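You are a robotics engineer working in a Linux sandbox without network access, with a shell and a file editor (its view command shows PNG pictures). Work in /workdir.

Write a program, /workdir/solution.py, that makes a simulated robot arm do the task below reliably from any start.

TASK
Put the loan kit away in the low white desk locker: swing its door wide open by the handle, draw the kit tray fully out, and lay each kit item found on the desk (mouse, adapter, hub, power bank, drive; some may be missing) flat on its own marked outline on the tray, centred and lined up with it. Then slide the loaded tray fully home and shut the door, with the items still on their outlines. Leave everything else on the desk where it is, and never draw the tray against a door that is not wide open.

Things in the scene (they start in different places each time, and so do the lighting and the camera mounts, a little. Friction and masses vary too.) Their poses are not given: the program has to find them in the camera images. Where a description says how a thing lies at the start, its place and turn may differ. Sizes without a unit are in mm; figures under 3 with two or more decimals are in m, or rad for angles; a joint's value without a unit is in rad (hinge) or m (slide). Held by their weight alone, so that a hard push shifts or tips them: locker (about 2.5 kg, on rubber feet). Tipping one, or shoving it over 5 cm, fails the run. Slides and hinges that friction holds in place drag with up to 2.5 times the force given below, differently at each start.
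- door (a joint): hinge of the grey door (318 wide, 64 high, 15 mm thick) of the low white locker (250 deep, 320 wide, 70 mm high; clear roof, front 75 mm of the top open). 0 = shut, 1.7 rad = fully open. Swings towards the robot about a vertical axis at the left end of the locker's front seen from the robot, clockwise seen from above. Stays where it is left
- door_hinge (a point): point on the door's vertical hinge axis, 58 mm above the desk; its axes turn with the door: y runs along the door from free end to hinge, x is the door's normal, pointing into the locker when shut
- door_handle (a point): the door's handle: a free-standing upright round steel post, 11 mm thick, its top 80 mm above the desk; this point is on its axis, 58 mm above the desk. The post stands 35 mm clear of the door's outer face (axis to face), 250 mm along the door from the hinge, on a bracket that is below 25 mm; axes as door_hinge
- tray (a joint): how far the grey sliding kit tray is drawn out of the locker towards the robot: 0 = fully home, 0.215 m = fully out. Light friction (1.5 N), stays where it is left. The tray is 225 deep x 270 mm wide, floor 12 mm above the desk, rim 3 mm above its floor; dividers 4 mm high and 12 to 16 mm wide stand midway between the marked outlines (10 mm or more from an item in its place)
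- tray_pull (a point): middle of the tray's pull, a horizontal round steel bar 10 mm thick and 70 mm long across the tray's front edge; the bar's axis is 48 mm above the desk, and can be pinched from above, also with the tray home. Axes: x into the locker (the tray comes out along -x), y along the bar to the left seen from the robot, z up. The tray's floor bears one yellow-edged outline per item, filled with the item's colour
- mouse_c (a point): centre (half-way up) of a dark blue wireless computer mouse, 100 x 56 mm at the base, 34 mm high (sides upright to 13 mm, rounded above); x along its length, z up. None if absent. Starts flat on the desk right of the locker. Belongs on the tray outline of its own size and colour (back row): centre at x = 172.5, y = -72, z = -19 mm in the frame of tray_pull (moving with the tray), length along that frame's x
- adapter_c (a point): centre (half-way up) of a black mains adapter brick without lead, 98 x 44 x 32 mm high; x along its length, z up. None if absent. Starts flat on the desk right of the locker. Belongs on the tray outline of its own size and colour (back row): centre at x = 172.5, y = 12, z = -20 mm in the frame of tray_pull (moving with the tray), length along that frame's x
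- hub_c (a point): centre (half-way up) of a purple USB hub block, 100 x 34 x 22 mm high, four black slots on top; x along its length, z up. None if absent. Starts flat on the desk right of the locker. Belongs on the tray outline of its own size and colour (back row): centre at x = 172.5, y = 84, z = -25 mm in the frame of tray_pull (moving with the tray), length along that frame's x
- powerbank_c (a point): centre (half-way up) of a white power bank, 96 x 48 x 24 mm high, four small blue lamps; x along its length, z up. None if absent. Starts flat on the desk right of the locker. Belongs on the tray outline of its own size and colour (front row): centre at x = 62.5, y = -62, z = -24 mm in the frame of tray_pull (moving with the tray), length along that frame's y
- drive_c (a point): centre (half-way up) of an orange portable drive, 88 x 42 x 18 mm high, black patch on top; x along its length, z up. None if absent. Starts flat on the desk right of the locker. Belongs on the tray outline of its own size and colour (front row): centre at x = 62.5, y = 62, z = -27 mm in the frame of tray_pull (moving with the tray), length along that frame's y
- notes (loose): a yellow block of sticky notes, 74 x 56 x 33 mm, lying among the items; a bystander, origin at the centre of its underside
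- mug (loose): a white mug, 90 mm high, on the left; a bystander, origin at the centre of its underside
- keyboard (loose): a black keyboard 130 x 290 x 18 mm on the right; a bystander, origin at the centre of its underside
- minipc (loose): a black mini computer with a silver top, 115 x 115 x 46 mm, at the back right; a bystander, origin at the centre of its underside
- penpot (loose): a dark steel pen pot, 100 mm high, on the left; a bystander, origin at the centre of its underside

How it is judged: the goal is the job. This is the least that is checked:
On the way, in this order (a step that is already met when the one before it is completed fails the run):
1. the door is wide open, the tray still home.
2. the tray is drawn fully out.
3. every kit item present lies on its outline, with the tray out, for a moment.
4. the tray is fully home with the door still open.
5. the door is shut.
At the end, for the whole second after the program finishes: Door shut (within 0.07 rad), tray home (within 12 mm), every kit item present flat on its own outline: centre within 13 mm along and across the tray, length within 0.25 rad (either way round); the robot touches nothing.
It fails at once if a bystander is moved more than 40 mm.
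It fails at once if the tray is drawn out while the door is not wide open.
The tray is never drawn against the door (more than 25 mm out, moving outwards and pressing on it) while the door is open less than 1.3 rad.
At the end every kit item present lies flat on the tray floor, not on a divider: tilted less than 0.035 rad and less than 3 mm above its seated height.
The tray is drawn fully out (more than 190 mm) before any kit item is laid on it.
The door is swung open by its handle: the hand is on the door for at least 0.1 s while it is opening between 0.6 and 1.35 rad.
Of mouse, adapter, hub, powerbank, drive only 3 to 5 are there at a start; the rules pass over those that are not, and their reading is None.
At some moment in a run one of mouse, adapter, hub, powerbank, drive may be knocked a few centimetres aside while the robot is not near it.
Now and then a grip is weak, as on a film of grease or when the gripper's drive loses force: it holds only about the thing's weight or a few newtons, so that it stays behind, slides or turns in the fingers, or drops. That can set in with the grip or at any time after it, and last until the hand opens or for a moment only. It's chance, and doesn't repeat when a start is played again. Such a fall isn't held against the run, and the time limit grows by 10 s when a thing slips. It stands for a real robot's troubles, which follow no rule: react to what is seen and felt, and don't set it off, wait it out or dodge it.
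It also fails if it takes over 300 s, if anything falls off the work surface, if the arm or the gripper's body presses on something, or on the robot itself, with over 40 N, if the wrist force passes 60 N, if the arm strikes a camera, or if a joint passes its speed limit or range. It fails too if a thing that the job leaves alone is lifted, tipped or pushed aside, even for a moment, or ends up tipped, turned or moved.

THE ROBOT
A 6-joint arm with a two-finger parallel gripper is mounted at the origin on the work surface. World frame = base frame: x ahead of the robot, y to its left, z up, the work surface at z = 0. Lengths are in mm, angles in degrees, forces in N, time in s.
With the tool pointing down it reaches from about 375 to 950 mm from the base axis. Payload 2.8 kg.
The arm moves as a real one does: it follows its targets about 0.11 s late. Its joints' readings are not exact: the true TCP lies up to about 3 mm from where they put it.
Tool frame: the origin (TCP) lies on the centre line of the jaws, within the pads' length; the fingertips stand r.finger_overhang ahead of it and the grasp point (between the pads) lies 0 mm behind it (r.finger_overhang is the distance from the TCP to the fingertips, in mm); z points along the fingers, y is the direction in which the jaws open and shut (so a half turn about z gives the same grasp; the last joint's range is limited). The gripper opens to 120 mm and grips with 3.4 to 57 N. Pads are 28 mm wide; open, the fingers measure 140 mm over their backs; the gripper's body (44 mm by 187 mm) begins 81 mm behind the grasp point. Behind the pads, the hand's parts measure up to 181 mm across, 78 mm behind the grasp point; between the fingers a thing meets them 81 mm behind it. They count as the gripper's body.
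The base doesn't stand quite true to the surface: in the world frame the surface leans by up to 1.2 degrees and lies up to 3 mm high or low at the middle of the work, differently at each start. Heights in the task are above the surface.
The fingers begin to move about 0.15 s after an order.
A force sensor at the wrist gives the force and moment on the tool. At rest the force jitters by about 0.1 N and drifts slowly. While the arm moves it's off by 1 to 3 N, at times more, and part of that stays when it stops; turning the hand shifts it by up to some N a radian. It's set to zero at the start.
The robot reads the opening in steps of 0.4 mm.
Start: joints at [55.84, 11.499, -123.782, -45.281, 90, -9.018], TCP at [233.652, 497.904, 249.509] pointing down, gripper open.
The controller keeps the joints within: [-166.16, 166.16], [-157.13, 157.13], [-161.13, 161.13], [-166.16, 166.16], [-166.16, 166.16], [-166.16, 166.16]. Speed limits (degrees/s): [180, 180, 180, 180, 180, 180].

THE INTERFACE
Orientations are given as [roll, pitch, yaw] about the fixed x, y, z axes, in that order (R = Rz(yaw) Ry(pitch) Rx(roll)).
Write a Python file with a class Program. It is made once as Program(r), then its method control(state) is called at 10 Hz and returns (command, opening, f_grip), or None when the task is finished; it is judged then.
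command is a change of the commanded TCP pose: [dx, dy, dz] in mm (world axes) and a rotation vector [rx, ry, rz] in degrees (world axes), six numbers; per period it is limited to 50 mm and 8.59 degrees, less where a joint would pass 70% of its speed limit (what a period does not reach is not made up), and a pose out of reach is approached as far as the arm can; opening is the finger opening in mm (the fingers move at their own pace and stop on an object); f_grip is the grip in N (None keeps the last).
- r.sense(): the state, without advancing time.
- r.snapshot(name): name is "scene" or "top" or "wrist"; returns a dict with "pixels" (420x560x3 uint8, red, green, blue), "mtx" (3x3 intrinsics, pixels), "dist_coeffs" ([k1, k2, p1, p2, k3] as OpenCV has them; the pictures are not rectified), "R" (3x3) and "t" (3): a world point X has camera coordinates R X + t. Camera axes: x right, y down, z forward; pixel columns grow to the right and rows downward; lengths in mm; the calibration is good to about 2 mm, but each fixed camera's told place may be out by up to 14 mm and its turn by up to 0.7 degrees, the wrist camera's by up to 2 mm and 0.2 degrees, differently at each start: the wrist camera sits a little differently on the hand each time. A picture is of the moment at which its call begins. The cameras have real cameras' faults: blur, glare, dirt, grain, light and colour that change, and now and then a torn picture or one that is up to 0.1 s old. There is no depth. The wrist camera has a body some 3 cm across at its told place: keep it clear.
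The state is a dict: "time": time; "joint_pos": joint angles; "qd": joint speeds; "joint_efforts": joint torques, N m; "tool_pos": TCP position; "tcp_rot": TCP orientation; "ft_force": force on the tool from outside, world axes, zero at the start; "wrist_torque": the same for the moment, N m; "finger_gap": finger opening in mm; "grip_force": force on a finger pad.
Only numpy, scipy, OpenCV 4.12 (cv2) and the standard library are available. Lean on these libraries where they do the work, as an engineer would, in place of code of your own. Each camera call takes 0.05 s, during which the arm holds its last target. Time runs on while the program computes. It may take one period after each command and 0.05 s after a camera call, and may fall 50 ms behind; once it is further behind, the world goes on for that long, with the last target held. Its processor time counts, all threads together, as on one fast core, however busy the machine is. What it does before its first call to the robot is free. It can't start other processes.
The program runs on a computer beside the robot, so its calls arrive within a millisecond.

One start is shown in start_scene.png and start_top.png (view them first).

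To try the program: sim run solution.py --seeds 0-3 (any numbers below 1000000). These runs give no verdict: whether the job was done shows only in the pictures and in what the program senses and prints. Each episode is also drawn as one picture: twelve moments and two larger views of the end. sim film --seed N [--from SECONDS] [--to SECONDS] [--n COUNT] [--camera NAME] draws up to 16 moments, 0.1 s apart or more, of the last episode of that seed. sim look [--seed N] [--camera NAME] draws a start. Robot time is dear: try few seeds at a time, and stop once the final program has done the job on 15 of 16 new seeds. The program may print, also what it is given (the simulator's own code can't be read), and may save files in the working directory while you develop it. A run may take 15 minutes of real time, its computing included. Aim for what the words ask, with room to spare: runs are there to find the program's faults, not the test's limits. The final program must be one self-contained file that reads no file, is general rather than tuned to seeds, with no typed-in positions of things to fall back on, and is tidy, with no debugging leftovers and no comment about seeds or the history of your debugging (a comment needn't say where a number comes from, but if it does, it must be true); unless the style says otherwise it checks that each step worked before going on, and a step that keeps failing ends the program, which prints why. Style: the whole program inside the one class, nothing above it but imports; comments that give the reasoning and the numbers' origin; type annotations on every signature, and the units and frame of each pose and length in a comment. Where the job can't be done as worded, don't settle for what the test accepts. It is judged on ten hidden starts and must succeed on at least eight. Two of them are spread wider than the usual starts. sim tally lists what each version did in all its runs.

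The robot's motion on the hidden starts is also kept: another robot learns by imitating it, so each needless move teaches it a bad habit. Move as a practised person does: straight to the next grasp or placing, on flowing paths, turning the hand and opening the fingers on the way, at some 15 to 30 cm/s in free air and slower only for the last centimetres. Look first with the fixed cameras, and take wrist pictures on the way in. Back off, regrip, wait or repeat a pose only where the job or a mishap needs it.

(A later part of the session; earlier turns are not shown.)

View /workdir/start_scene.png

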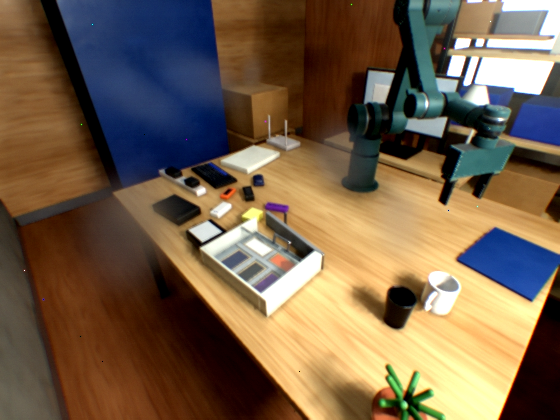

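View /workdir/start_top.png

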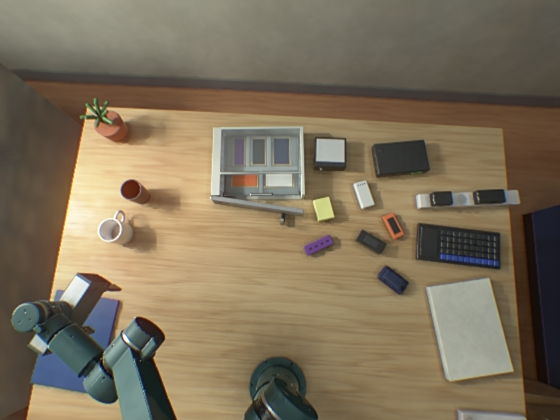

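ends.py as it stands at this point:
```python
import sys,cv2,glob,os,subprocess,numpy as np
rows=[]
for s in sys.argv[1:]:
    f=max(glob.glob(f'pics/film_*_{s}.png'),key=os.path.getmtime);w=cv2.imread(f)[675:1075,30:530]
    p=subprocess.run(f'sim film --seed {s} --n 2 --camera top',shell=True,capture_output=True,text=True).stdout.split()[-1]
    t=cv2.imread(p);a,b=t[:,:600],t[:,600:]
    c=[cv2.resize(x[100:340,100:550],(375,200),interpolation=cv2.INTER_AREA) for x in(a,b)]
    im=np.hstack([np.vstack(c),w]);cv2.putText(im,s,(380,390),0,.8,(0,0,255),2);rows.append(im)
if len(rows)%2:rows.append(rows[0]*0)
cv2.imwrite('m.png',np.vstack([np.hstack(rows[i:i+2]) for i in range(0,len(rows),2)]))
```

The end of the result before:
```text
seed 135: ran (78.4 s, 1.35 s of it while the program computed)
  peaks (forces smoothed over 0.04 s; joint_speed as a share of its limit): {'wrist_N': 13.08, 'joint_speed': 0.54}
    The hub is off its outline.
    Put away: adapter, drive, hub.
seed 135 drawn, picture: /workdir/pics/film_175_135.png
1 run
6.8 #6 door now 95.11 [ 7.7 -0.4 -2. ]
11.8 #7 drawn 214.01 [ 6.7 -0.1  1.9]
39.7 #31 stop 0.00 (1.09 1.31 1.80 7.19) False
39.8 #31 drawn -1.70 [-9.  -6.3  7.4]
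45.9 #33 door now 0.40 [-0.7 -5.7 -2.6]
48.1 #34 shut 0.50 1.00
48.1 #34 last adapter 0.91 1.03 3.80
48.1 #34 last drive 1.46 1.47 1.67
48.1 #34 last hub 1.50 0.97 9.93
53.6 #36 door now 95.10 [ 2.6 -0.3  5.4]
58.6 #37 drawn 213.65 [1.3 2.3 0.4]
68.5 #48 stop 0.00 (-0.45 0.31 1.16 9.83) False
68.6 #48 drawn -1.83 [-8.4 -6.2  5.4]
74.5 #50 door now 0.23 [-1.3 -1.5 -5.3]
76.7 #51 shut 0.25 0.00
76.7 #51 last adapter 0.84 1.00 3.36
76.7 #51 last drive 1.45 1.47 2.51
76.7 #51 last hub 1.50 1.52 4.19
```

```bash
cd /workdir && md5sum solution.py; sim run solution.py --seeds 137-140 | grep -v -E "drawn,|printed"; python3 ends.py 137 138 139 140
```

View /workdir/m.png

```text
c837837190972d90e81cef8df4c9ceb3  solution.py
seed 137: ran (85.05 s, 1.1 s of it while the program computed)
  peaks (forces smoothed over 0.04 s; joint_speed as a share of its limit): {'wrist_N': 12.76, 'joint_speed': 0.53}
    The adapter is off its outline.
    Put away: adapter, hub, mouse, powerbank.
seed 138: ran (49.63 s, 0.97 s of it while the program computed)
  peaks (forces smoothed over 0.04 s; joint_speed as a share of its limit): {'wrist_N': 14.09, 'joint_speed': 0.59}
    The mouse is off its outline.
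    Put away: hub, mouse, powerbank.
seed 139: ran (59.73 s, 1.07 s of it while the program computed)
  peaks (forces smoothed over 0.04 s; joint_speed as a share of its limit): {'wrist_N': 13.98, 'joint_speed': 0.53}
    The drive is off its outline.
    Put away: drive, hub, mouse.
seed 140: ran (59.94 s, 0.69 s of it while the program computed)
  peaks (forces smoothed over 0.04 s; joint_speed as a share of its limit): {'wrist_N': 12.0, 'joint_speed': 0.48}
    The hub is off its outline.
    Put away: adapter, drive, hub, mouse.
4 run
```

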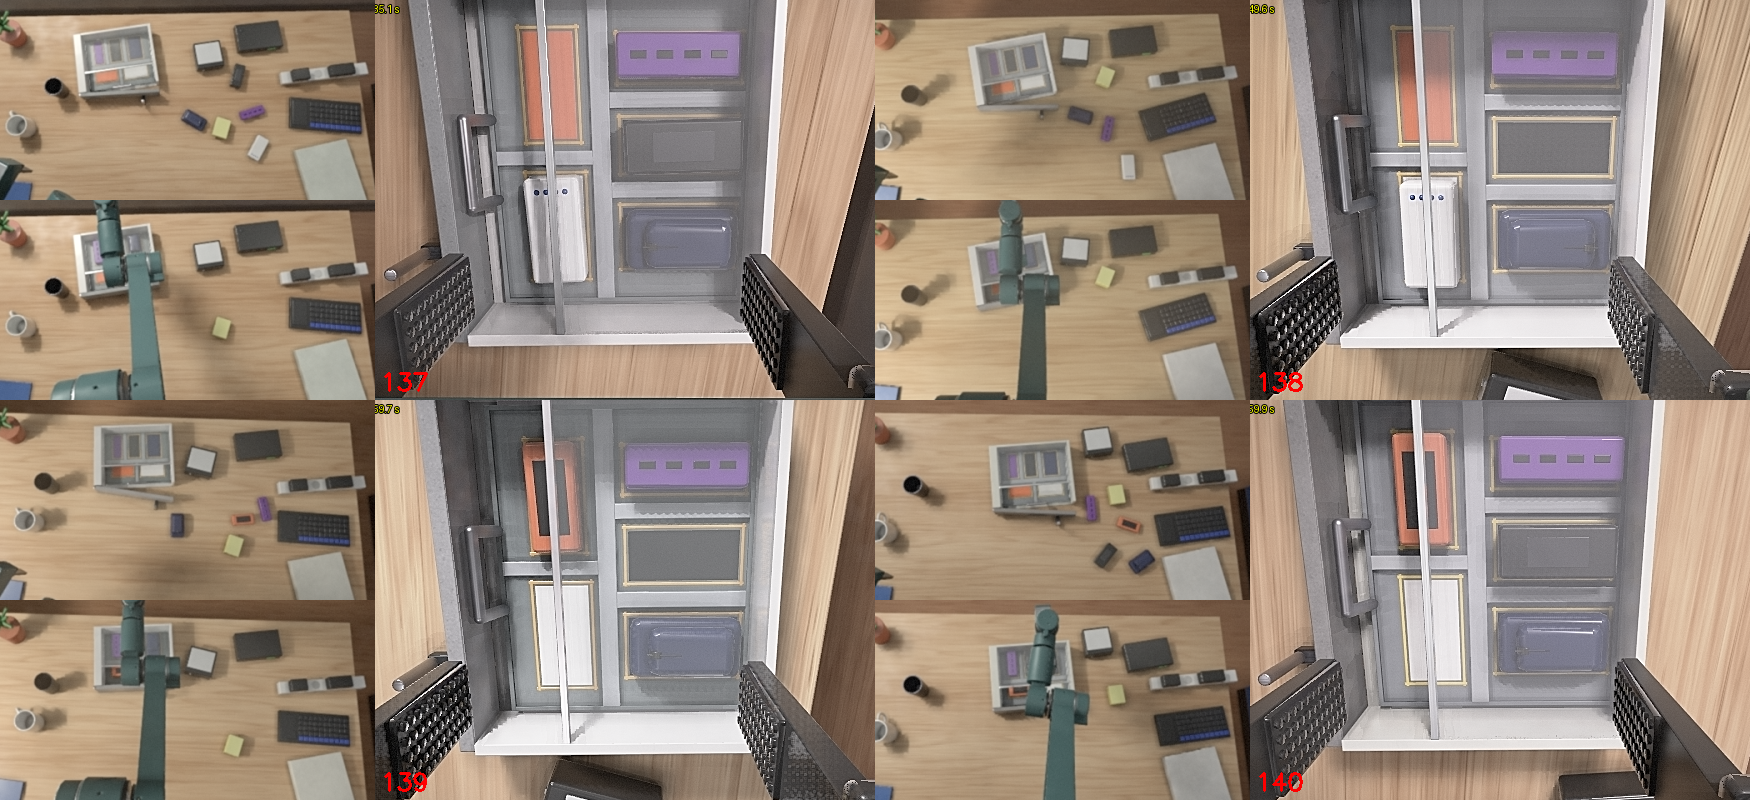

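```bash
cd /workdir && cat > strips.py <<'E'
import sys,cv2,subprocess,numpy as np
rows=[]
for a in sys.argv[1:]:
    s,t0,t1=a.split(',');p=subprocess.run(f'sim film --seed {s} --from {t0} --to {t1} --n 16 --camera wrist',shell=True,capture_output=True,text=True).stdout.split()[-1]
    im=cv2.imread(p);r=np.vstack([np.hstack([im[0:225],im[225:450]]),np.hstack([im[450:675],im[675:900]])]);cv2.putText(r,s,(5,215),0,.9,(0,0,255),2);rows.append(r)
cv2.imwrite('m1.png',cv2.resize(np.vstack(rows),None,fx=.8,fy=.8,interpolation=cv2.INTER_AREA))
E
python3 strips.py 137,52,70 138,25,38 139,34,48 140,34,48; sim run solution.py --seeds 141-144 | grep -v -E "drawn,|printed"; python3 ends.py 141 142 143 144
```

View /workdir/m1.png

View /workdir/m.png

```text
seed 141: ran (48.19 s, 0.94 s of it while the program computed)
  peaks (forces smoothed over 0.04 s; joint_speed as a share of its limit): {'wrist_N': 12.63, 'joint_speed': 0.56}
    Put away: adapter, drive, hub.
seed 142: ran (46.4 s, 0.95 s of it while the program computed)
  peaks (forces smoothed over 0.04 s; joint_speed as a share of its limit): {'wrist_N': 12.71, 'joint_speed': 0.55}
    Put away: adapter, drive, powerbank.
seed 143: ran (63.57 s, 1.12 s of it while the program computed)
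  peaks (forces smoothed over 0.04 s; joint_speed as a share of its limit): {'wrist_N': 12.95, 'joint_speed': 0.42}
    The drive is off its outline.
    Put away: drive, hub, mouse, powerbank.
seed 144: ran (53.4 s, 0.9 s of it while the program computed)
  peaks (forces smoothed over 0.04 s; joint_speed as a share of its limit): {'wrist_N': 13.68, 'joint_speed': 0.43}
    The mouse slipped from the fingers.
    Put away: adapter, hub, mouse.
4 run
```

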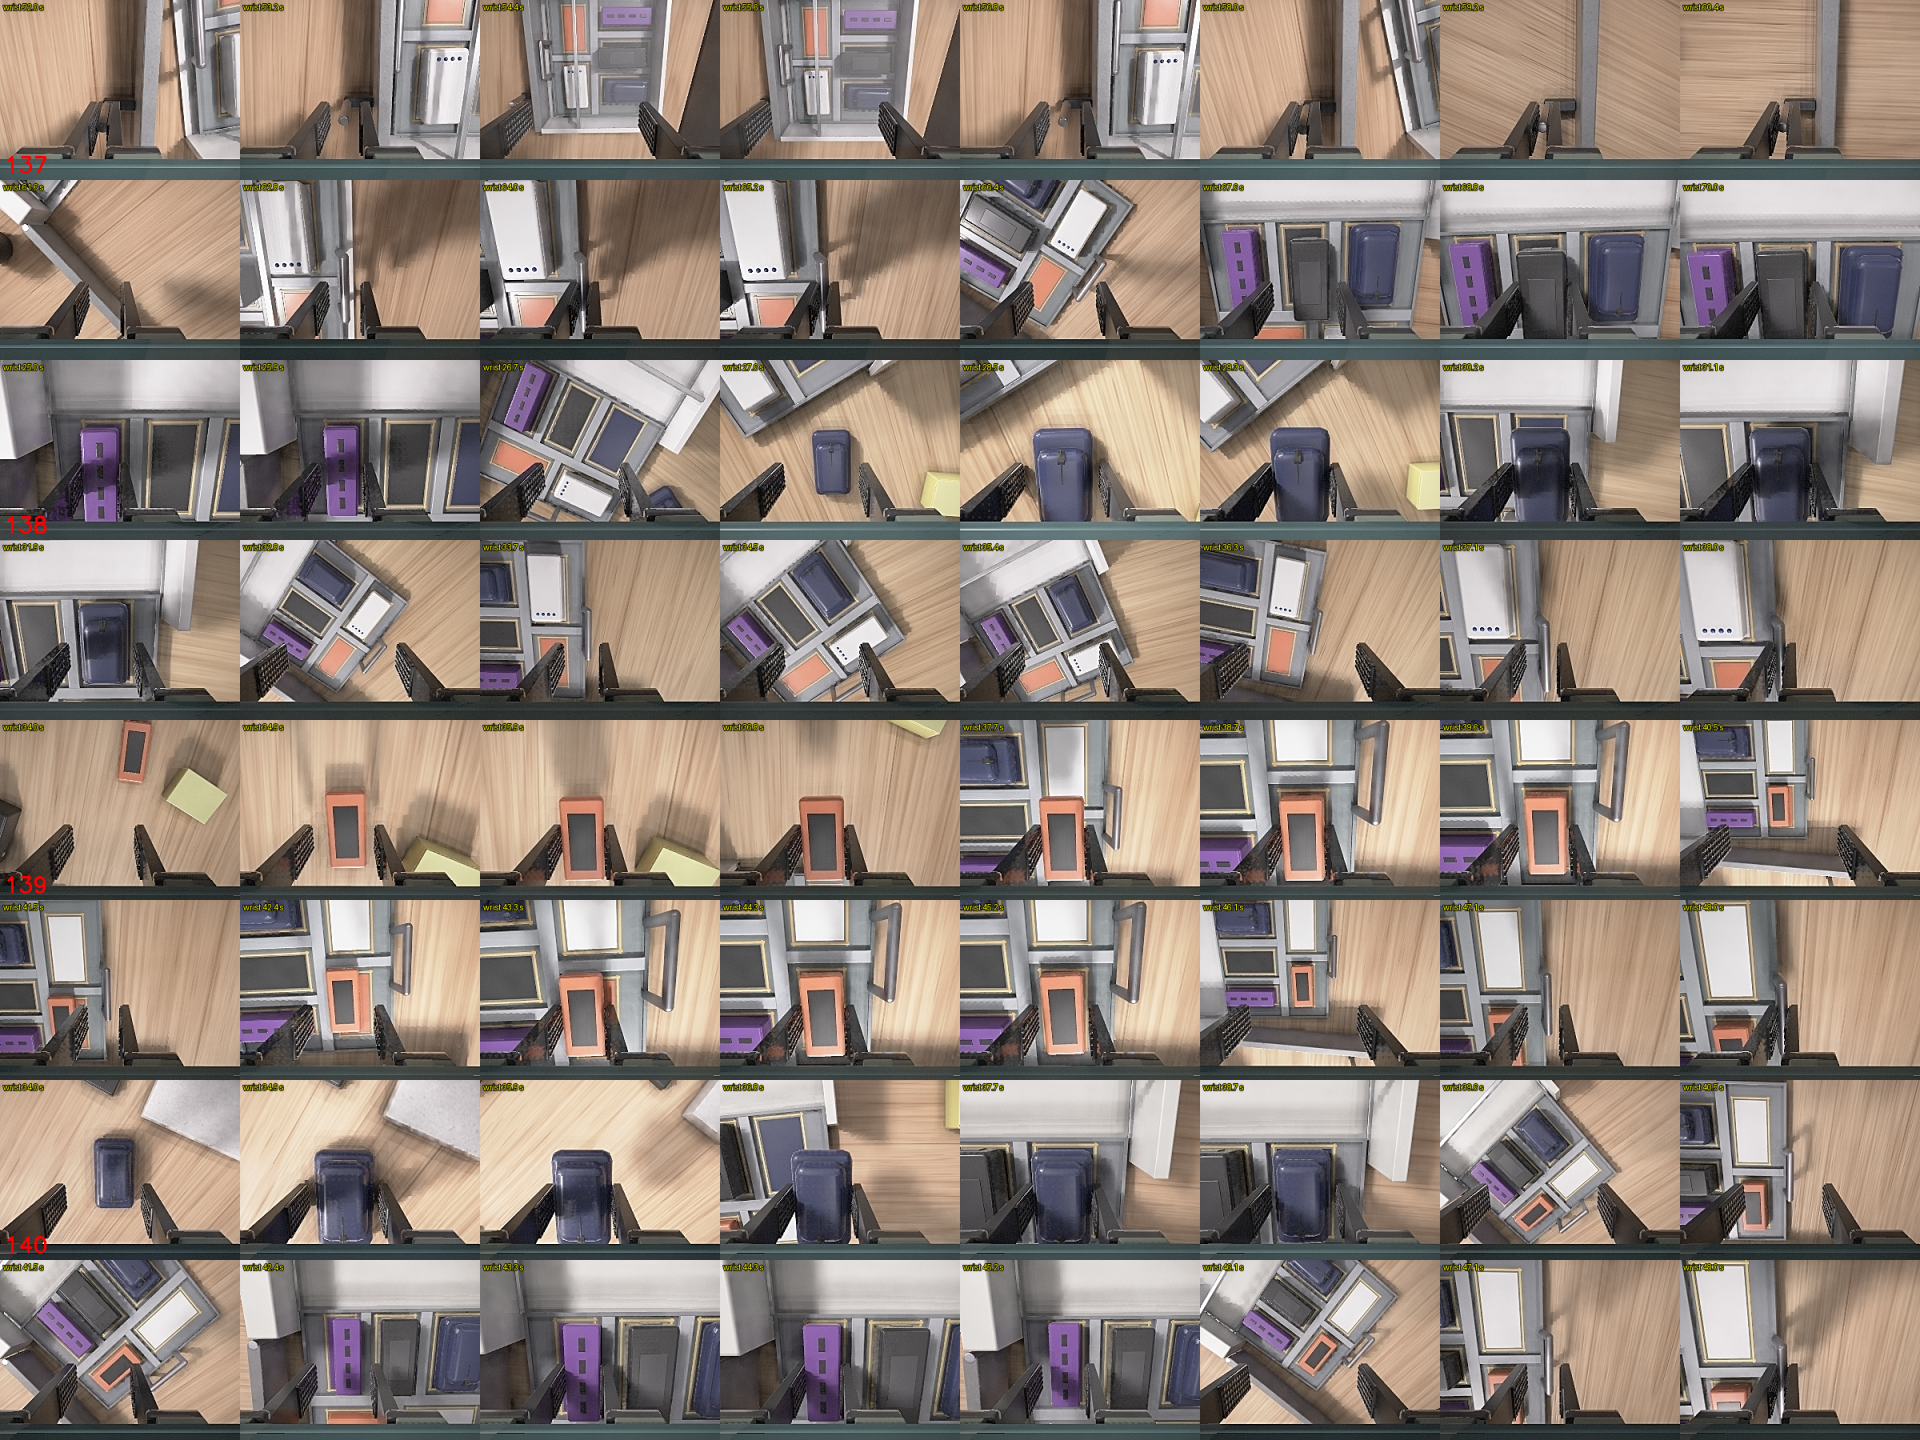

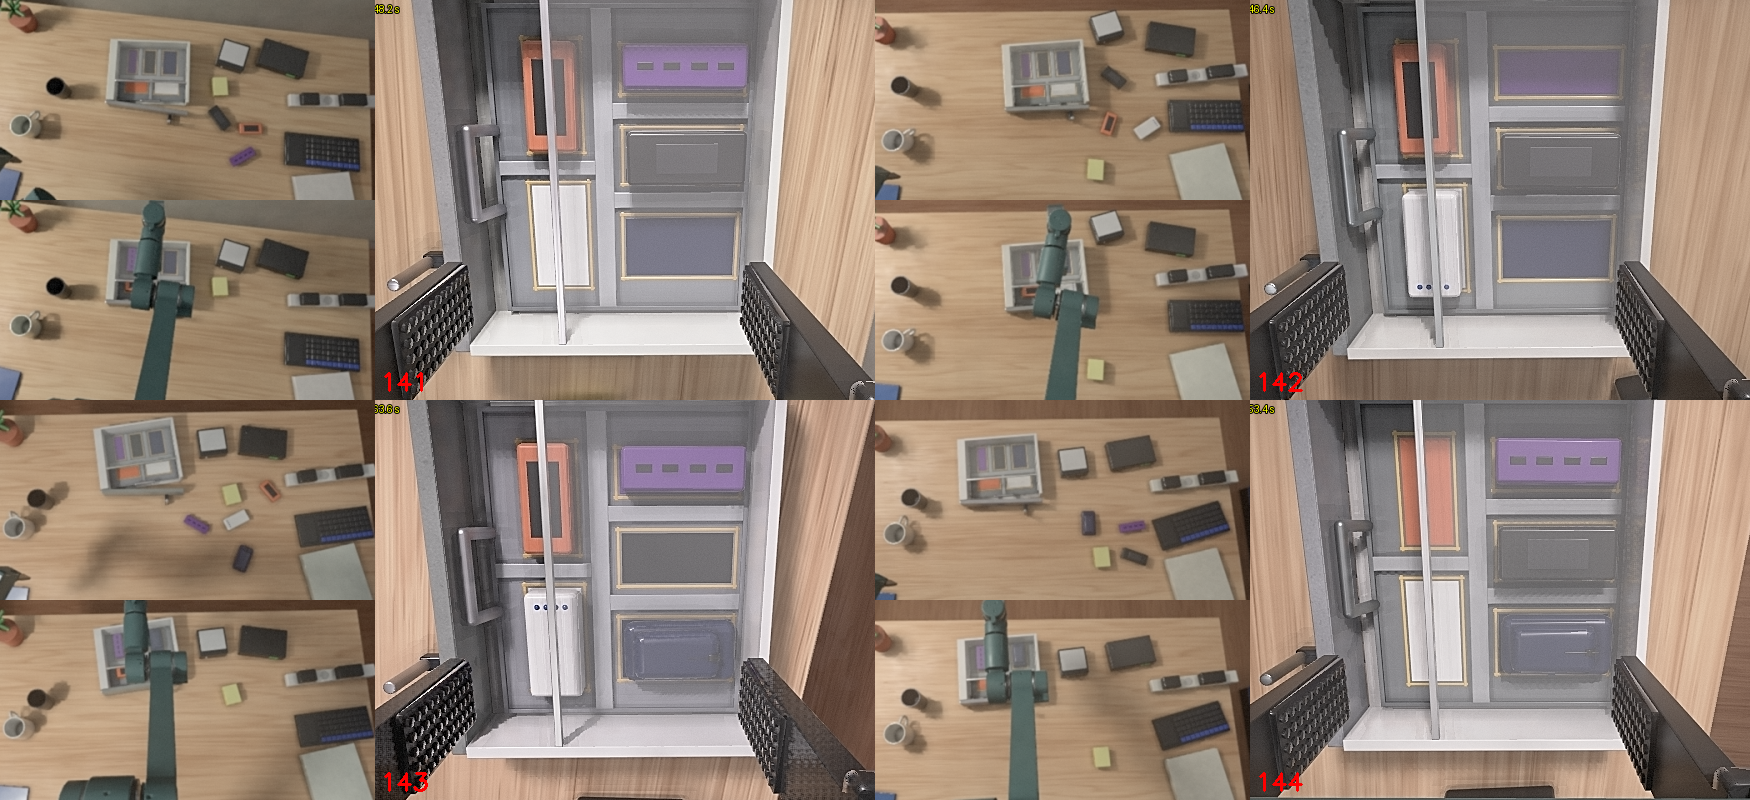

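```bash
cd /workdir && sim run solution.py --seeds 145-148 | grep -v -E "drawn,|printed"; python3 ends.py 145 146 147 148
```

View /workdir/m.png

```text
seed 145: ran (55.83 s, 1.08 s of it while the program computed)
  peaks (forces smoothed over 0.04 s; joint_speed as a share of its limit): {'wrist_N': 11.85, 'joint_speed': 0.58}
    The mouse slipped from the fingers.
    The drive is off its outline.
    Put away: drive, mouse, powerbank.
seed 146: ran (61.41 s, 0.76 s of it while the program computed)
  peaks (forces smoothed over 0.04 s; joint_speed as a share of its limit): {'wrist_N': 12.07, 'joint_speed': 0.59}
    Put away: adapter, drive, hub, mouse, powerbank.
seed 147: ran (94.97 s, 0.97 s of it while the program computed)
  peaks (forces smoothed over 0.04 s; joint_speed as a share of its limit): {'wrist_N': 12.88, 'joint_speed': 0.48}
    The powerbank slipped from the fingers.
    The mouse is off its outline.
    Put away: adapter, hub, mouse, powerbank.
seed 148: ran (49.45 s, 0.9 s of it while the program computed)
  peaks (forces smoothed over 0.04 s; joint_speed as a share of its limit): {'wrist_N': 12.08, 'joint_speed': 0.43}
    Put away: adapter, hub, mouse.
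4 run
```

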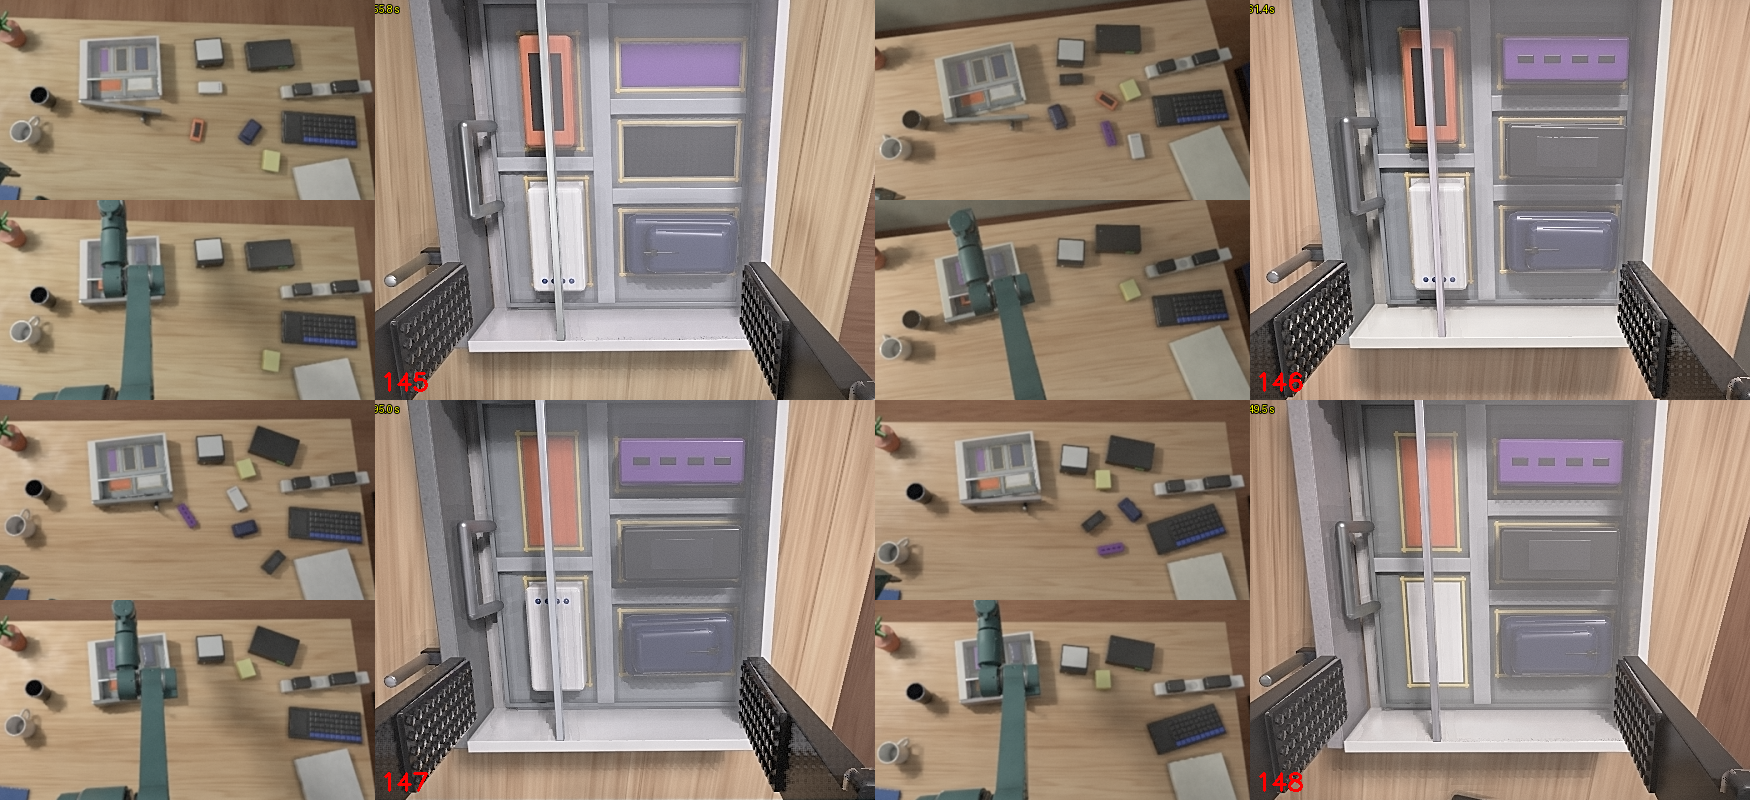

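```bash
cd /workdir && sim run solution.py --seeds 149-152 | grep -v -E "drawn,|printed"; python3 ends.py 149 150 151 152; python3 strips.py 143,40,52 145,32,44 147,62,80
```

View /workdir/m.png

View /workdir/m1.png

```text
seed 149: ran (52.02 s, 0.92 s of it while the program computed)
  peaks (forces smoothed over 0.04 s; joint_speed as a share of its limit): {'wrist_N': 12.49, 'joint_speed': 0.58}
    The powerbank slipped from the fingers.
    Put away: adapter, mouse, powerbank.
seed 150: ran (43.34 s, 1.19 s of it while the program computed)
  peaks (forces smoothed over 0.04 s; joint_speed as a share of its limit): {'wrist_N': 13.66, 'joint_speed': 0.48}
    What looked like the adapter is something else.
    Put away: drive, powerbank.
seed 151: ran (68.02 s, 0.82 s of it while the program computed)
  peaks (forces smoothed over 0.04 s; joint_speed as a share of its limit): {'wrist_N': 12.9, 'joint_speed': 0.5}
    The adapter slipped from the fingers.
    The hub slipped from the fingers.
    Put away: adapter, drive, hub, mouse, powerbank.
seed 152: ran (47.83 s, 0.88 s of it while the program computed)
  peaks (forces smoothed over 0.04 s; joint_speed as a share of its limit): {'wrist_N': 13.3, 'joint_speed': 0.59}
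    Put away: adapter, mouse, powerbank.
4 run
```

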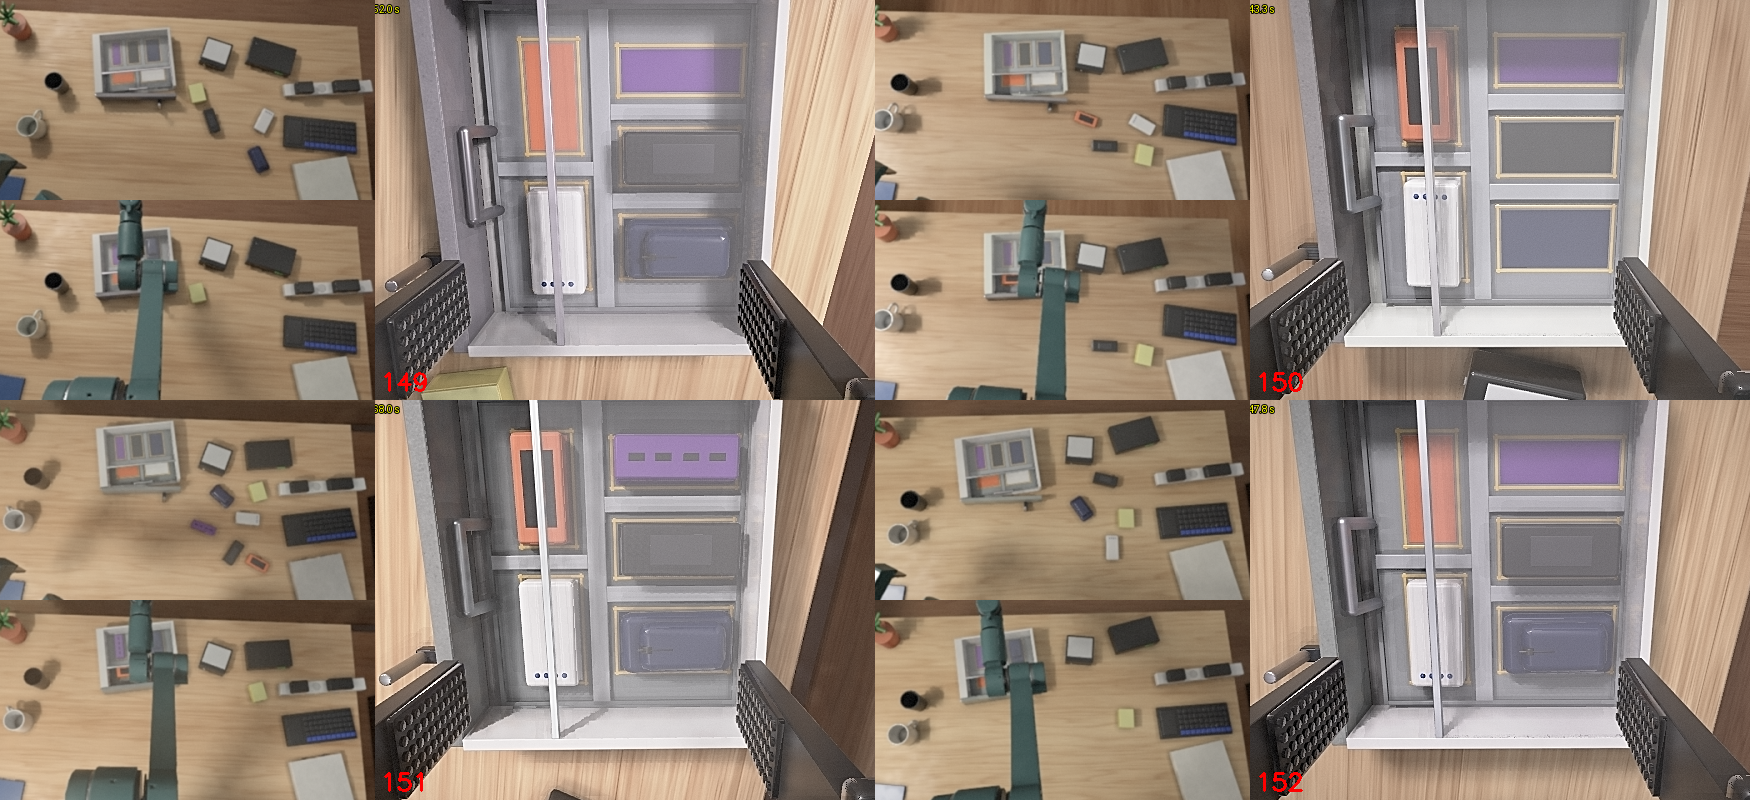

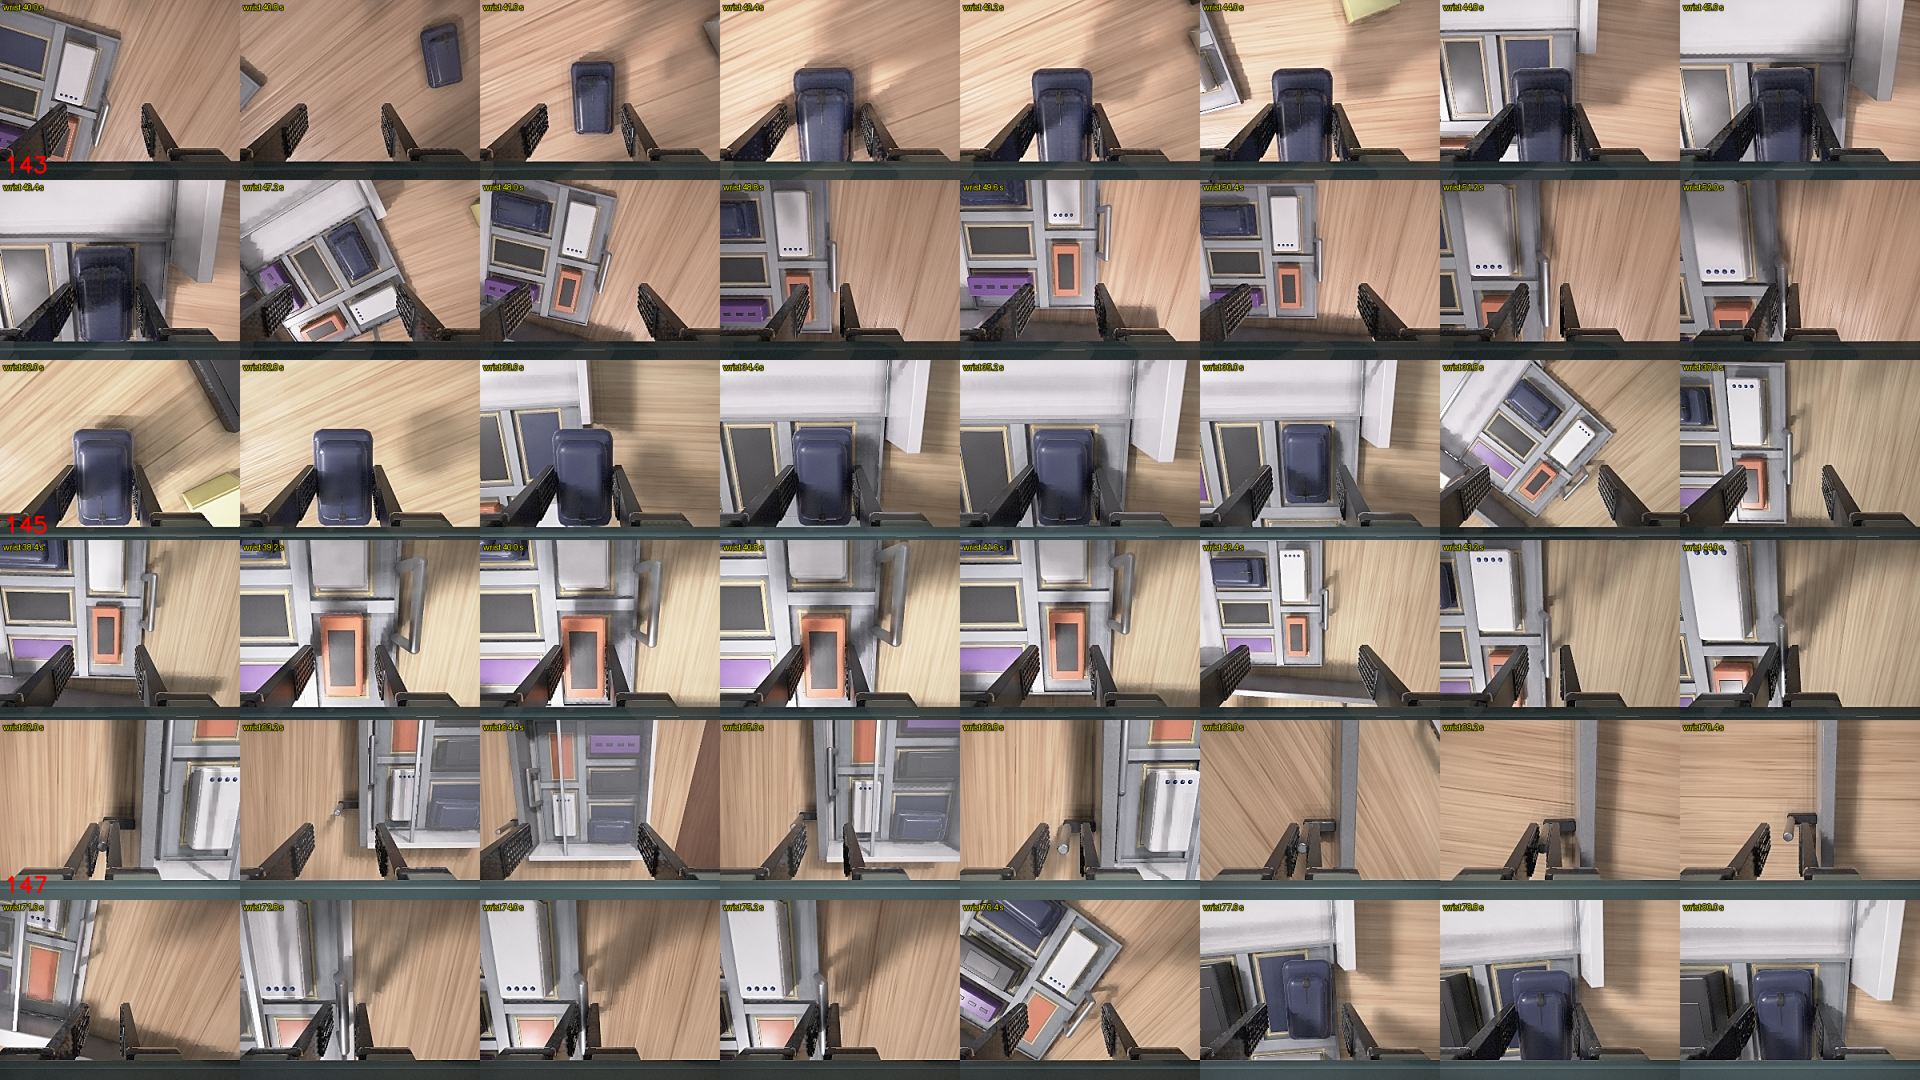

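```bash
cd /workdir && python3 strips.py 150,12,19.5; md5sum solution.py; head -10 solution.py; grep -n -i -E "dbg|seed|open\(|debug" solution.py; sim tally | tail -32 | cut -c1-220
```

View /workdir/m1.png

```text
c837837190972d90e81cef8df4c9ceb3  solution.py
from typing import Any, Callable, Generator, Optional

import cv2
import numpy as np
from scipy.interpolate import BSpline
from scipy.optimize import least_squares
from scipy.spatial import ConvexHull
from scipy.spatial.transform import Rotation


versions 1-3: 93 runs
version 4, dev.py: 1 runs, on seeds 1; peak wrist force 11 N, highest fall 0 mm, largest shift of a thing to be left alone 0 mm
version 5, dev.py: 22 runs, on seeds 0-1,3-15,20; peak wrist force 47 N, highest fall 2 mm, largest shift of a thing to be left alone 0 mm
version 6, dev2.py: 9 runs, on seeds 21-24; peak wrist force 34 N, highest fall 56 mm, largest shift of a thing to be left alone 38 mm
version 7, dev.py: 4 runs, on seeds 9-10,15,22; peak wrist force 16 N, highest fall 0 mm, largest shift of a thing to be left alone 0 mm
version 8, solution.py: 8 runs, on seeds 100-107; peak wrist force 18 N, highest fall 0 mm, largest shift of a thing to be left alone 0 mm
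version 9, dev.py: 6 runs, on seeds 104-105,112,131,135; peak wrist force 25 N, highest fall 0 mm, largest shift of a thing to be left alone 0 mm
version 10, solution.py: 8 runs, on seeds 108-115; peak wrist force 19 N, highest fall 0 mm, largest shift of a thing to be left alone 3 mm
version 11, dev3.py: 3 runs, on seeds 9,21,24; peak wrist force 62 N, highest fall 1 mm, largest shift of a thing to be left alone 0 mm
version 12, solution.py: 16 runs, on seeds 116-131; peak wrist force 20 N, highest fall 0 mm, largest shift of a thing to be left alone 0 mm
version 13, solution.py: 1 runs, on seeds 132; peak wrist force 13 N, highest fall 0 mm, largest shift of a thing to be left alone 0 mm
version 14, solution.py: 4 runs, on seeds 133-136; peak wrist force 13 N, highest fall 0 mm, largest shift of a thing to be left alone 0 mm
version 15, solution.py as it stands: 16 runs, on seeds 137-152; peak wrist force 14 N, highest fall 1 mm, largest shift of a thing to be left alone 1 mm
```

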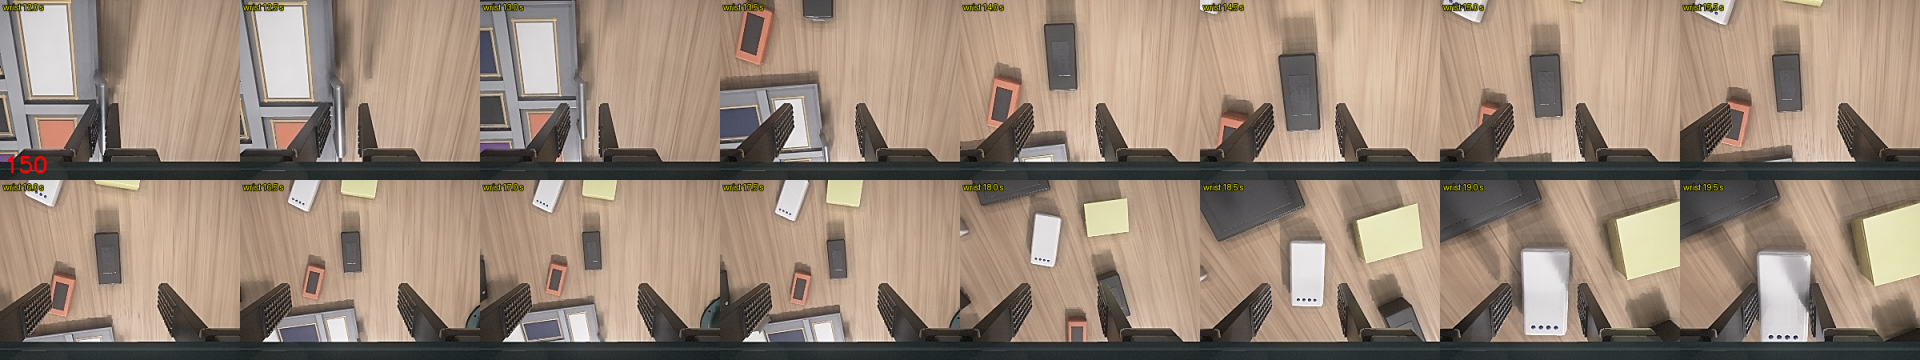

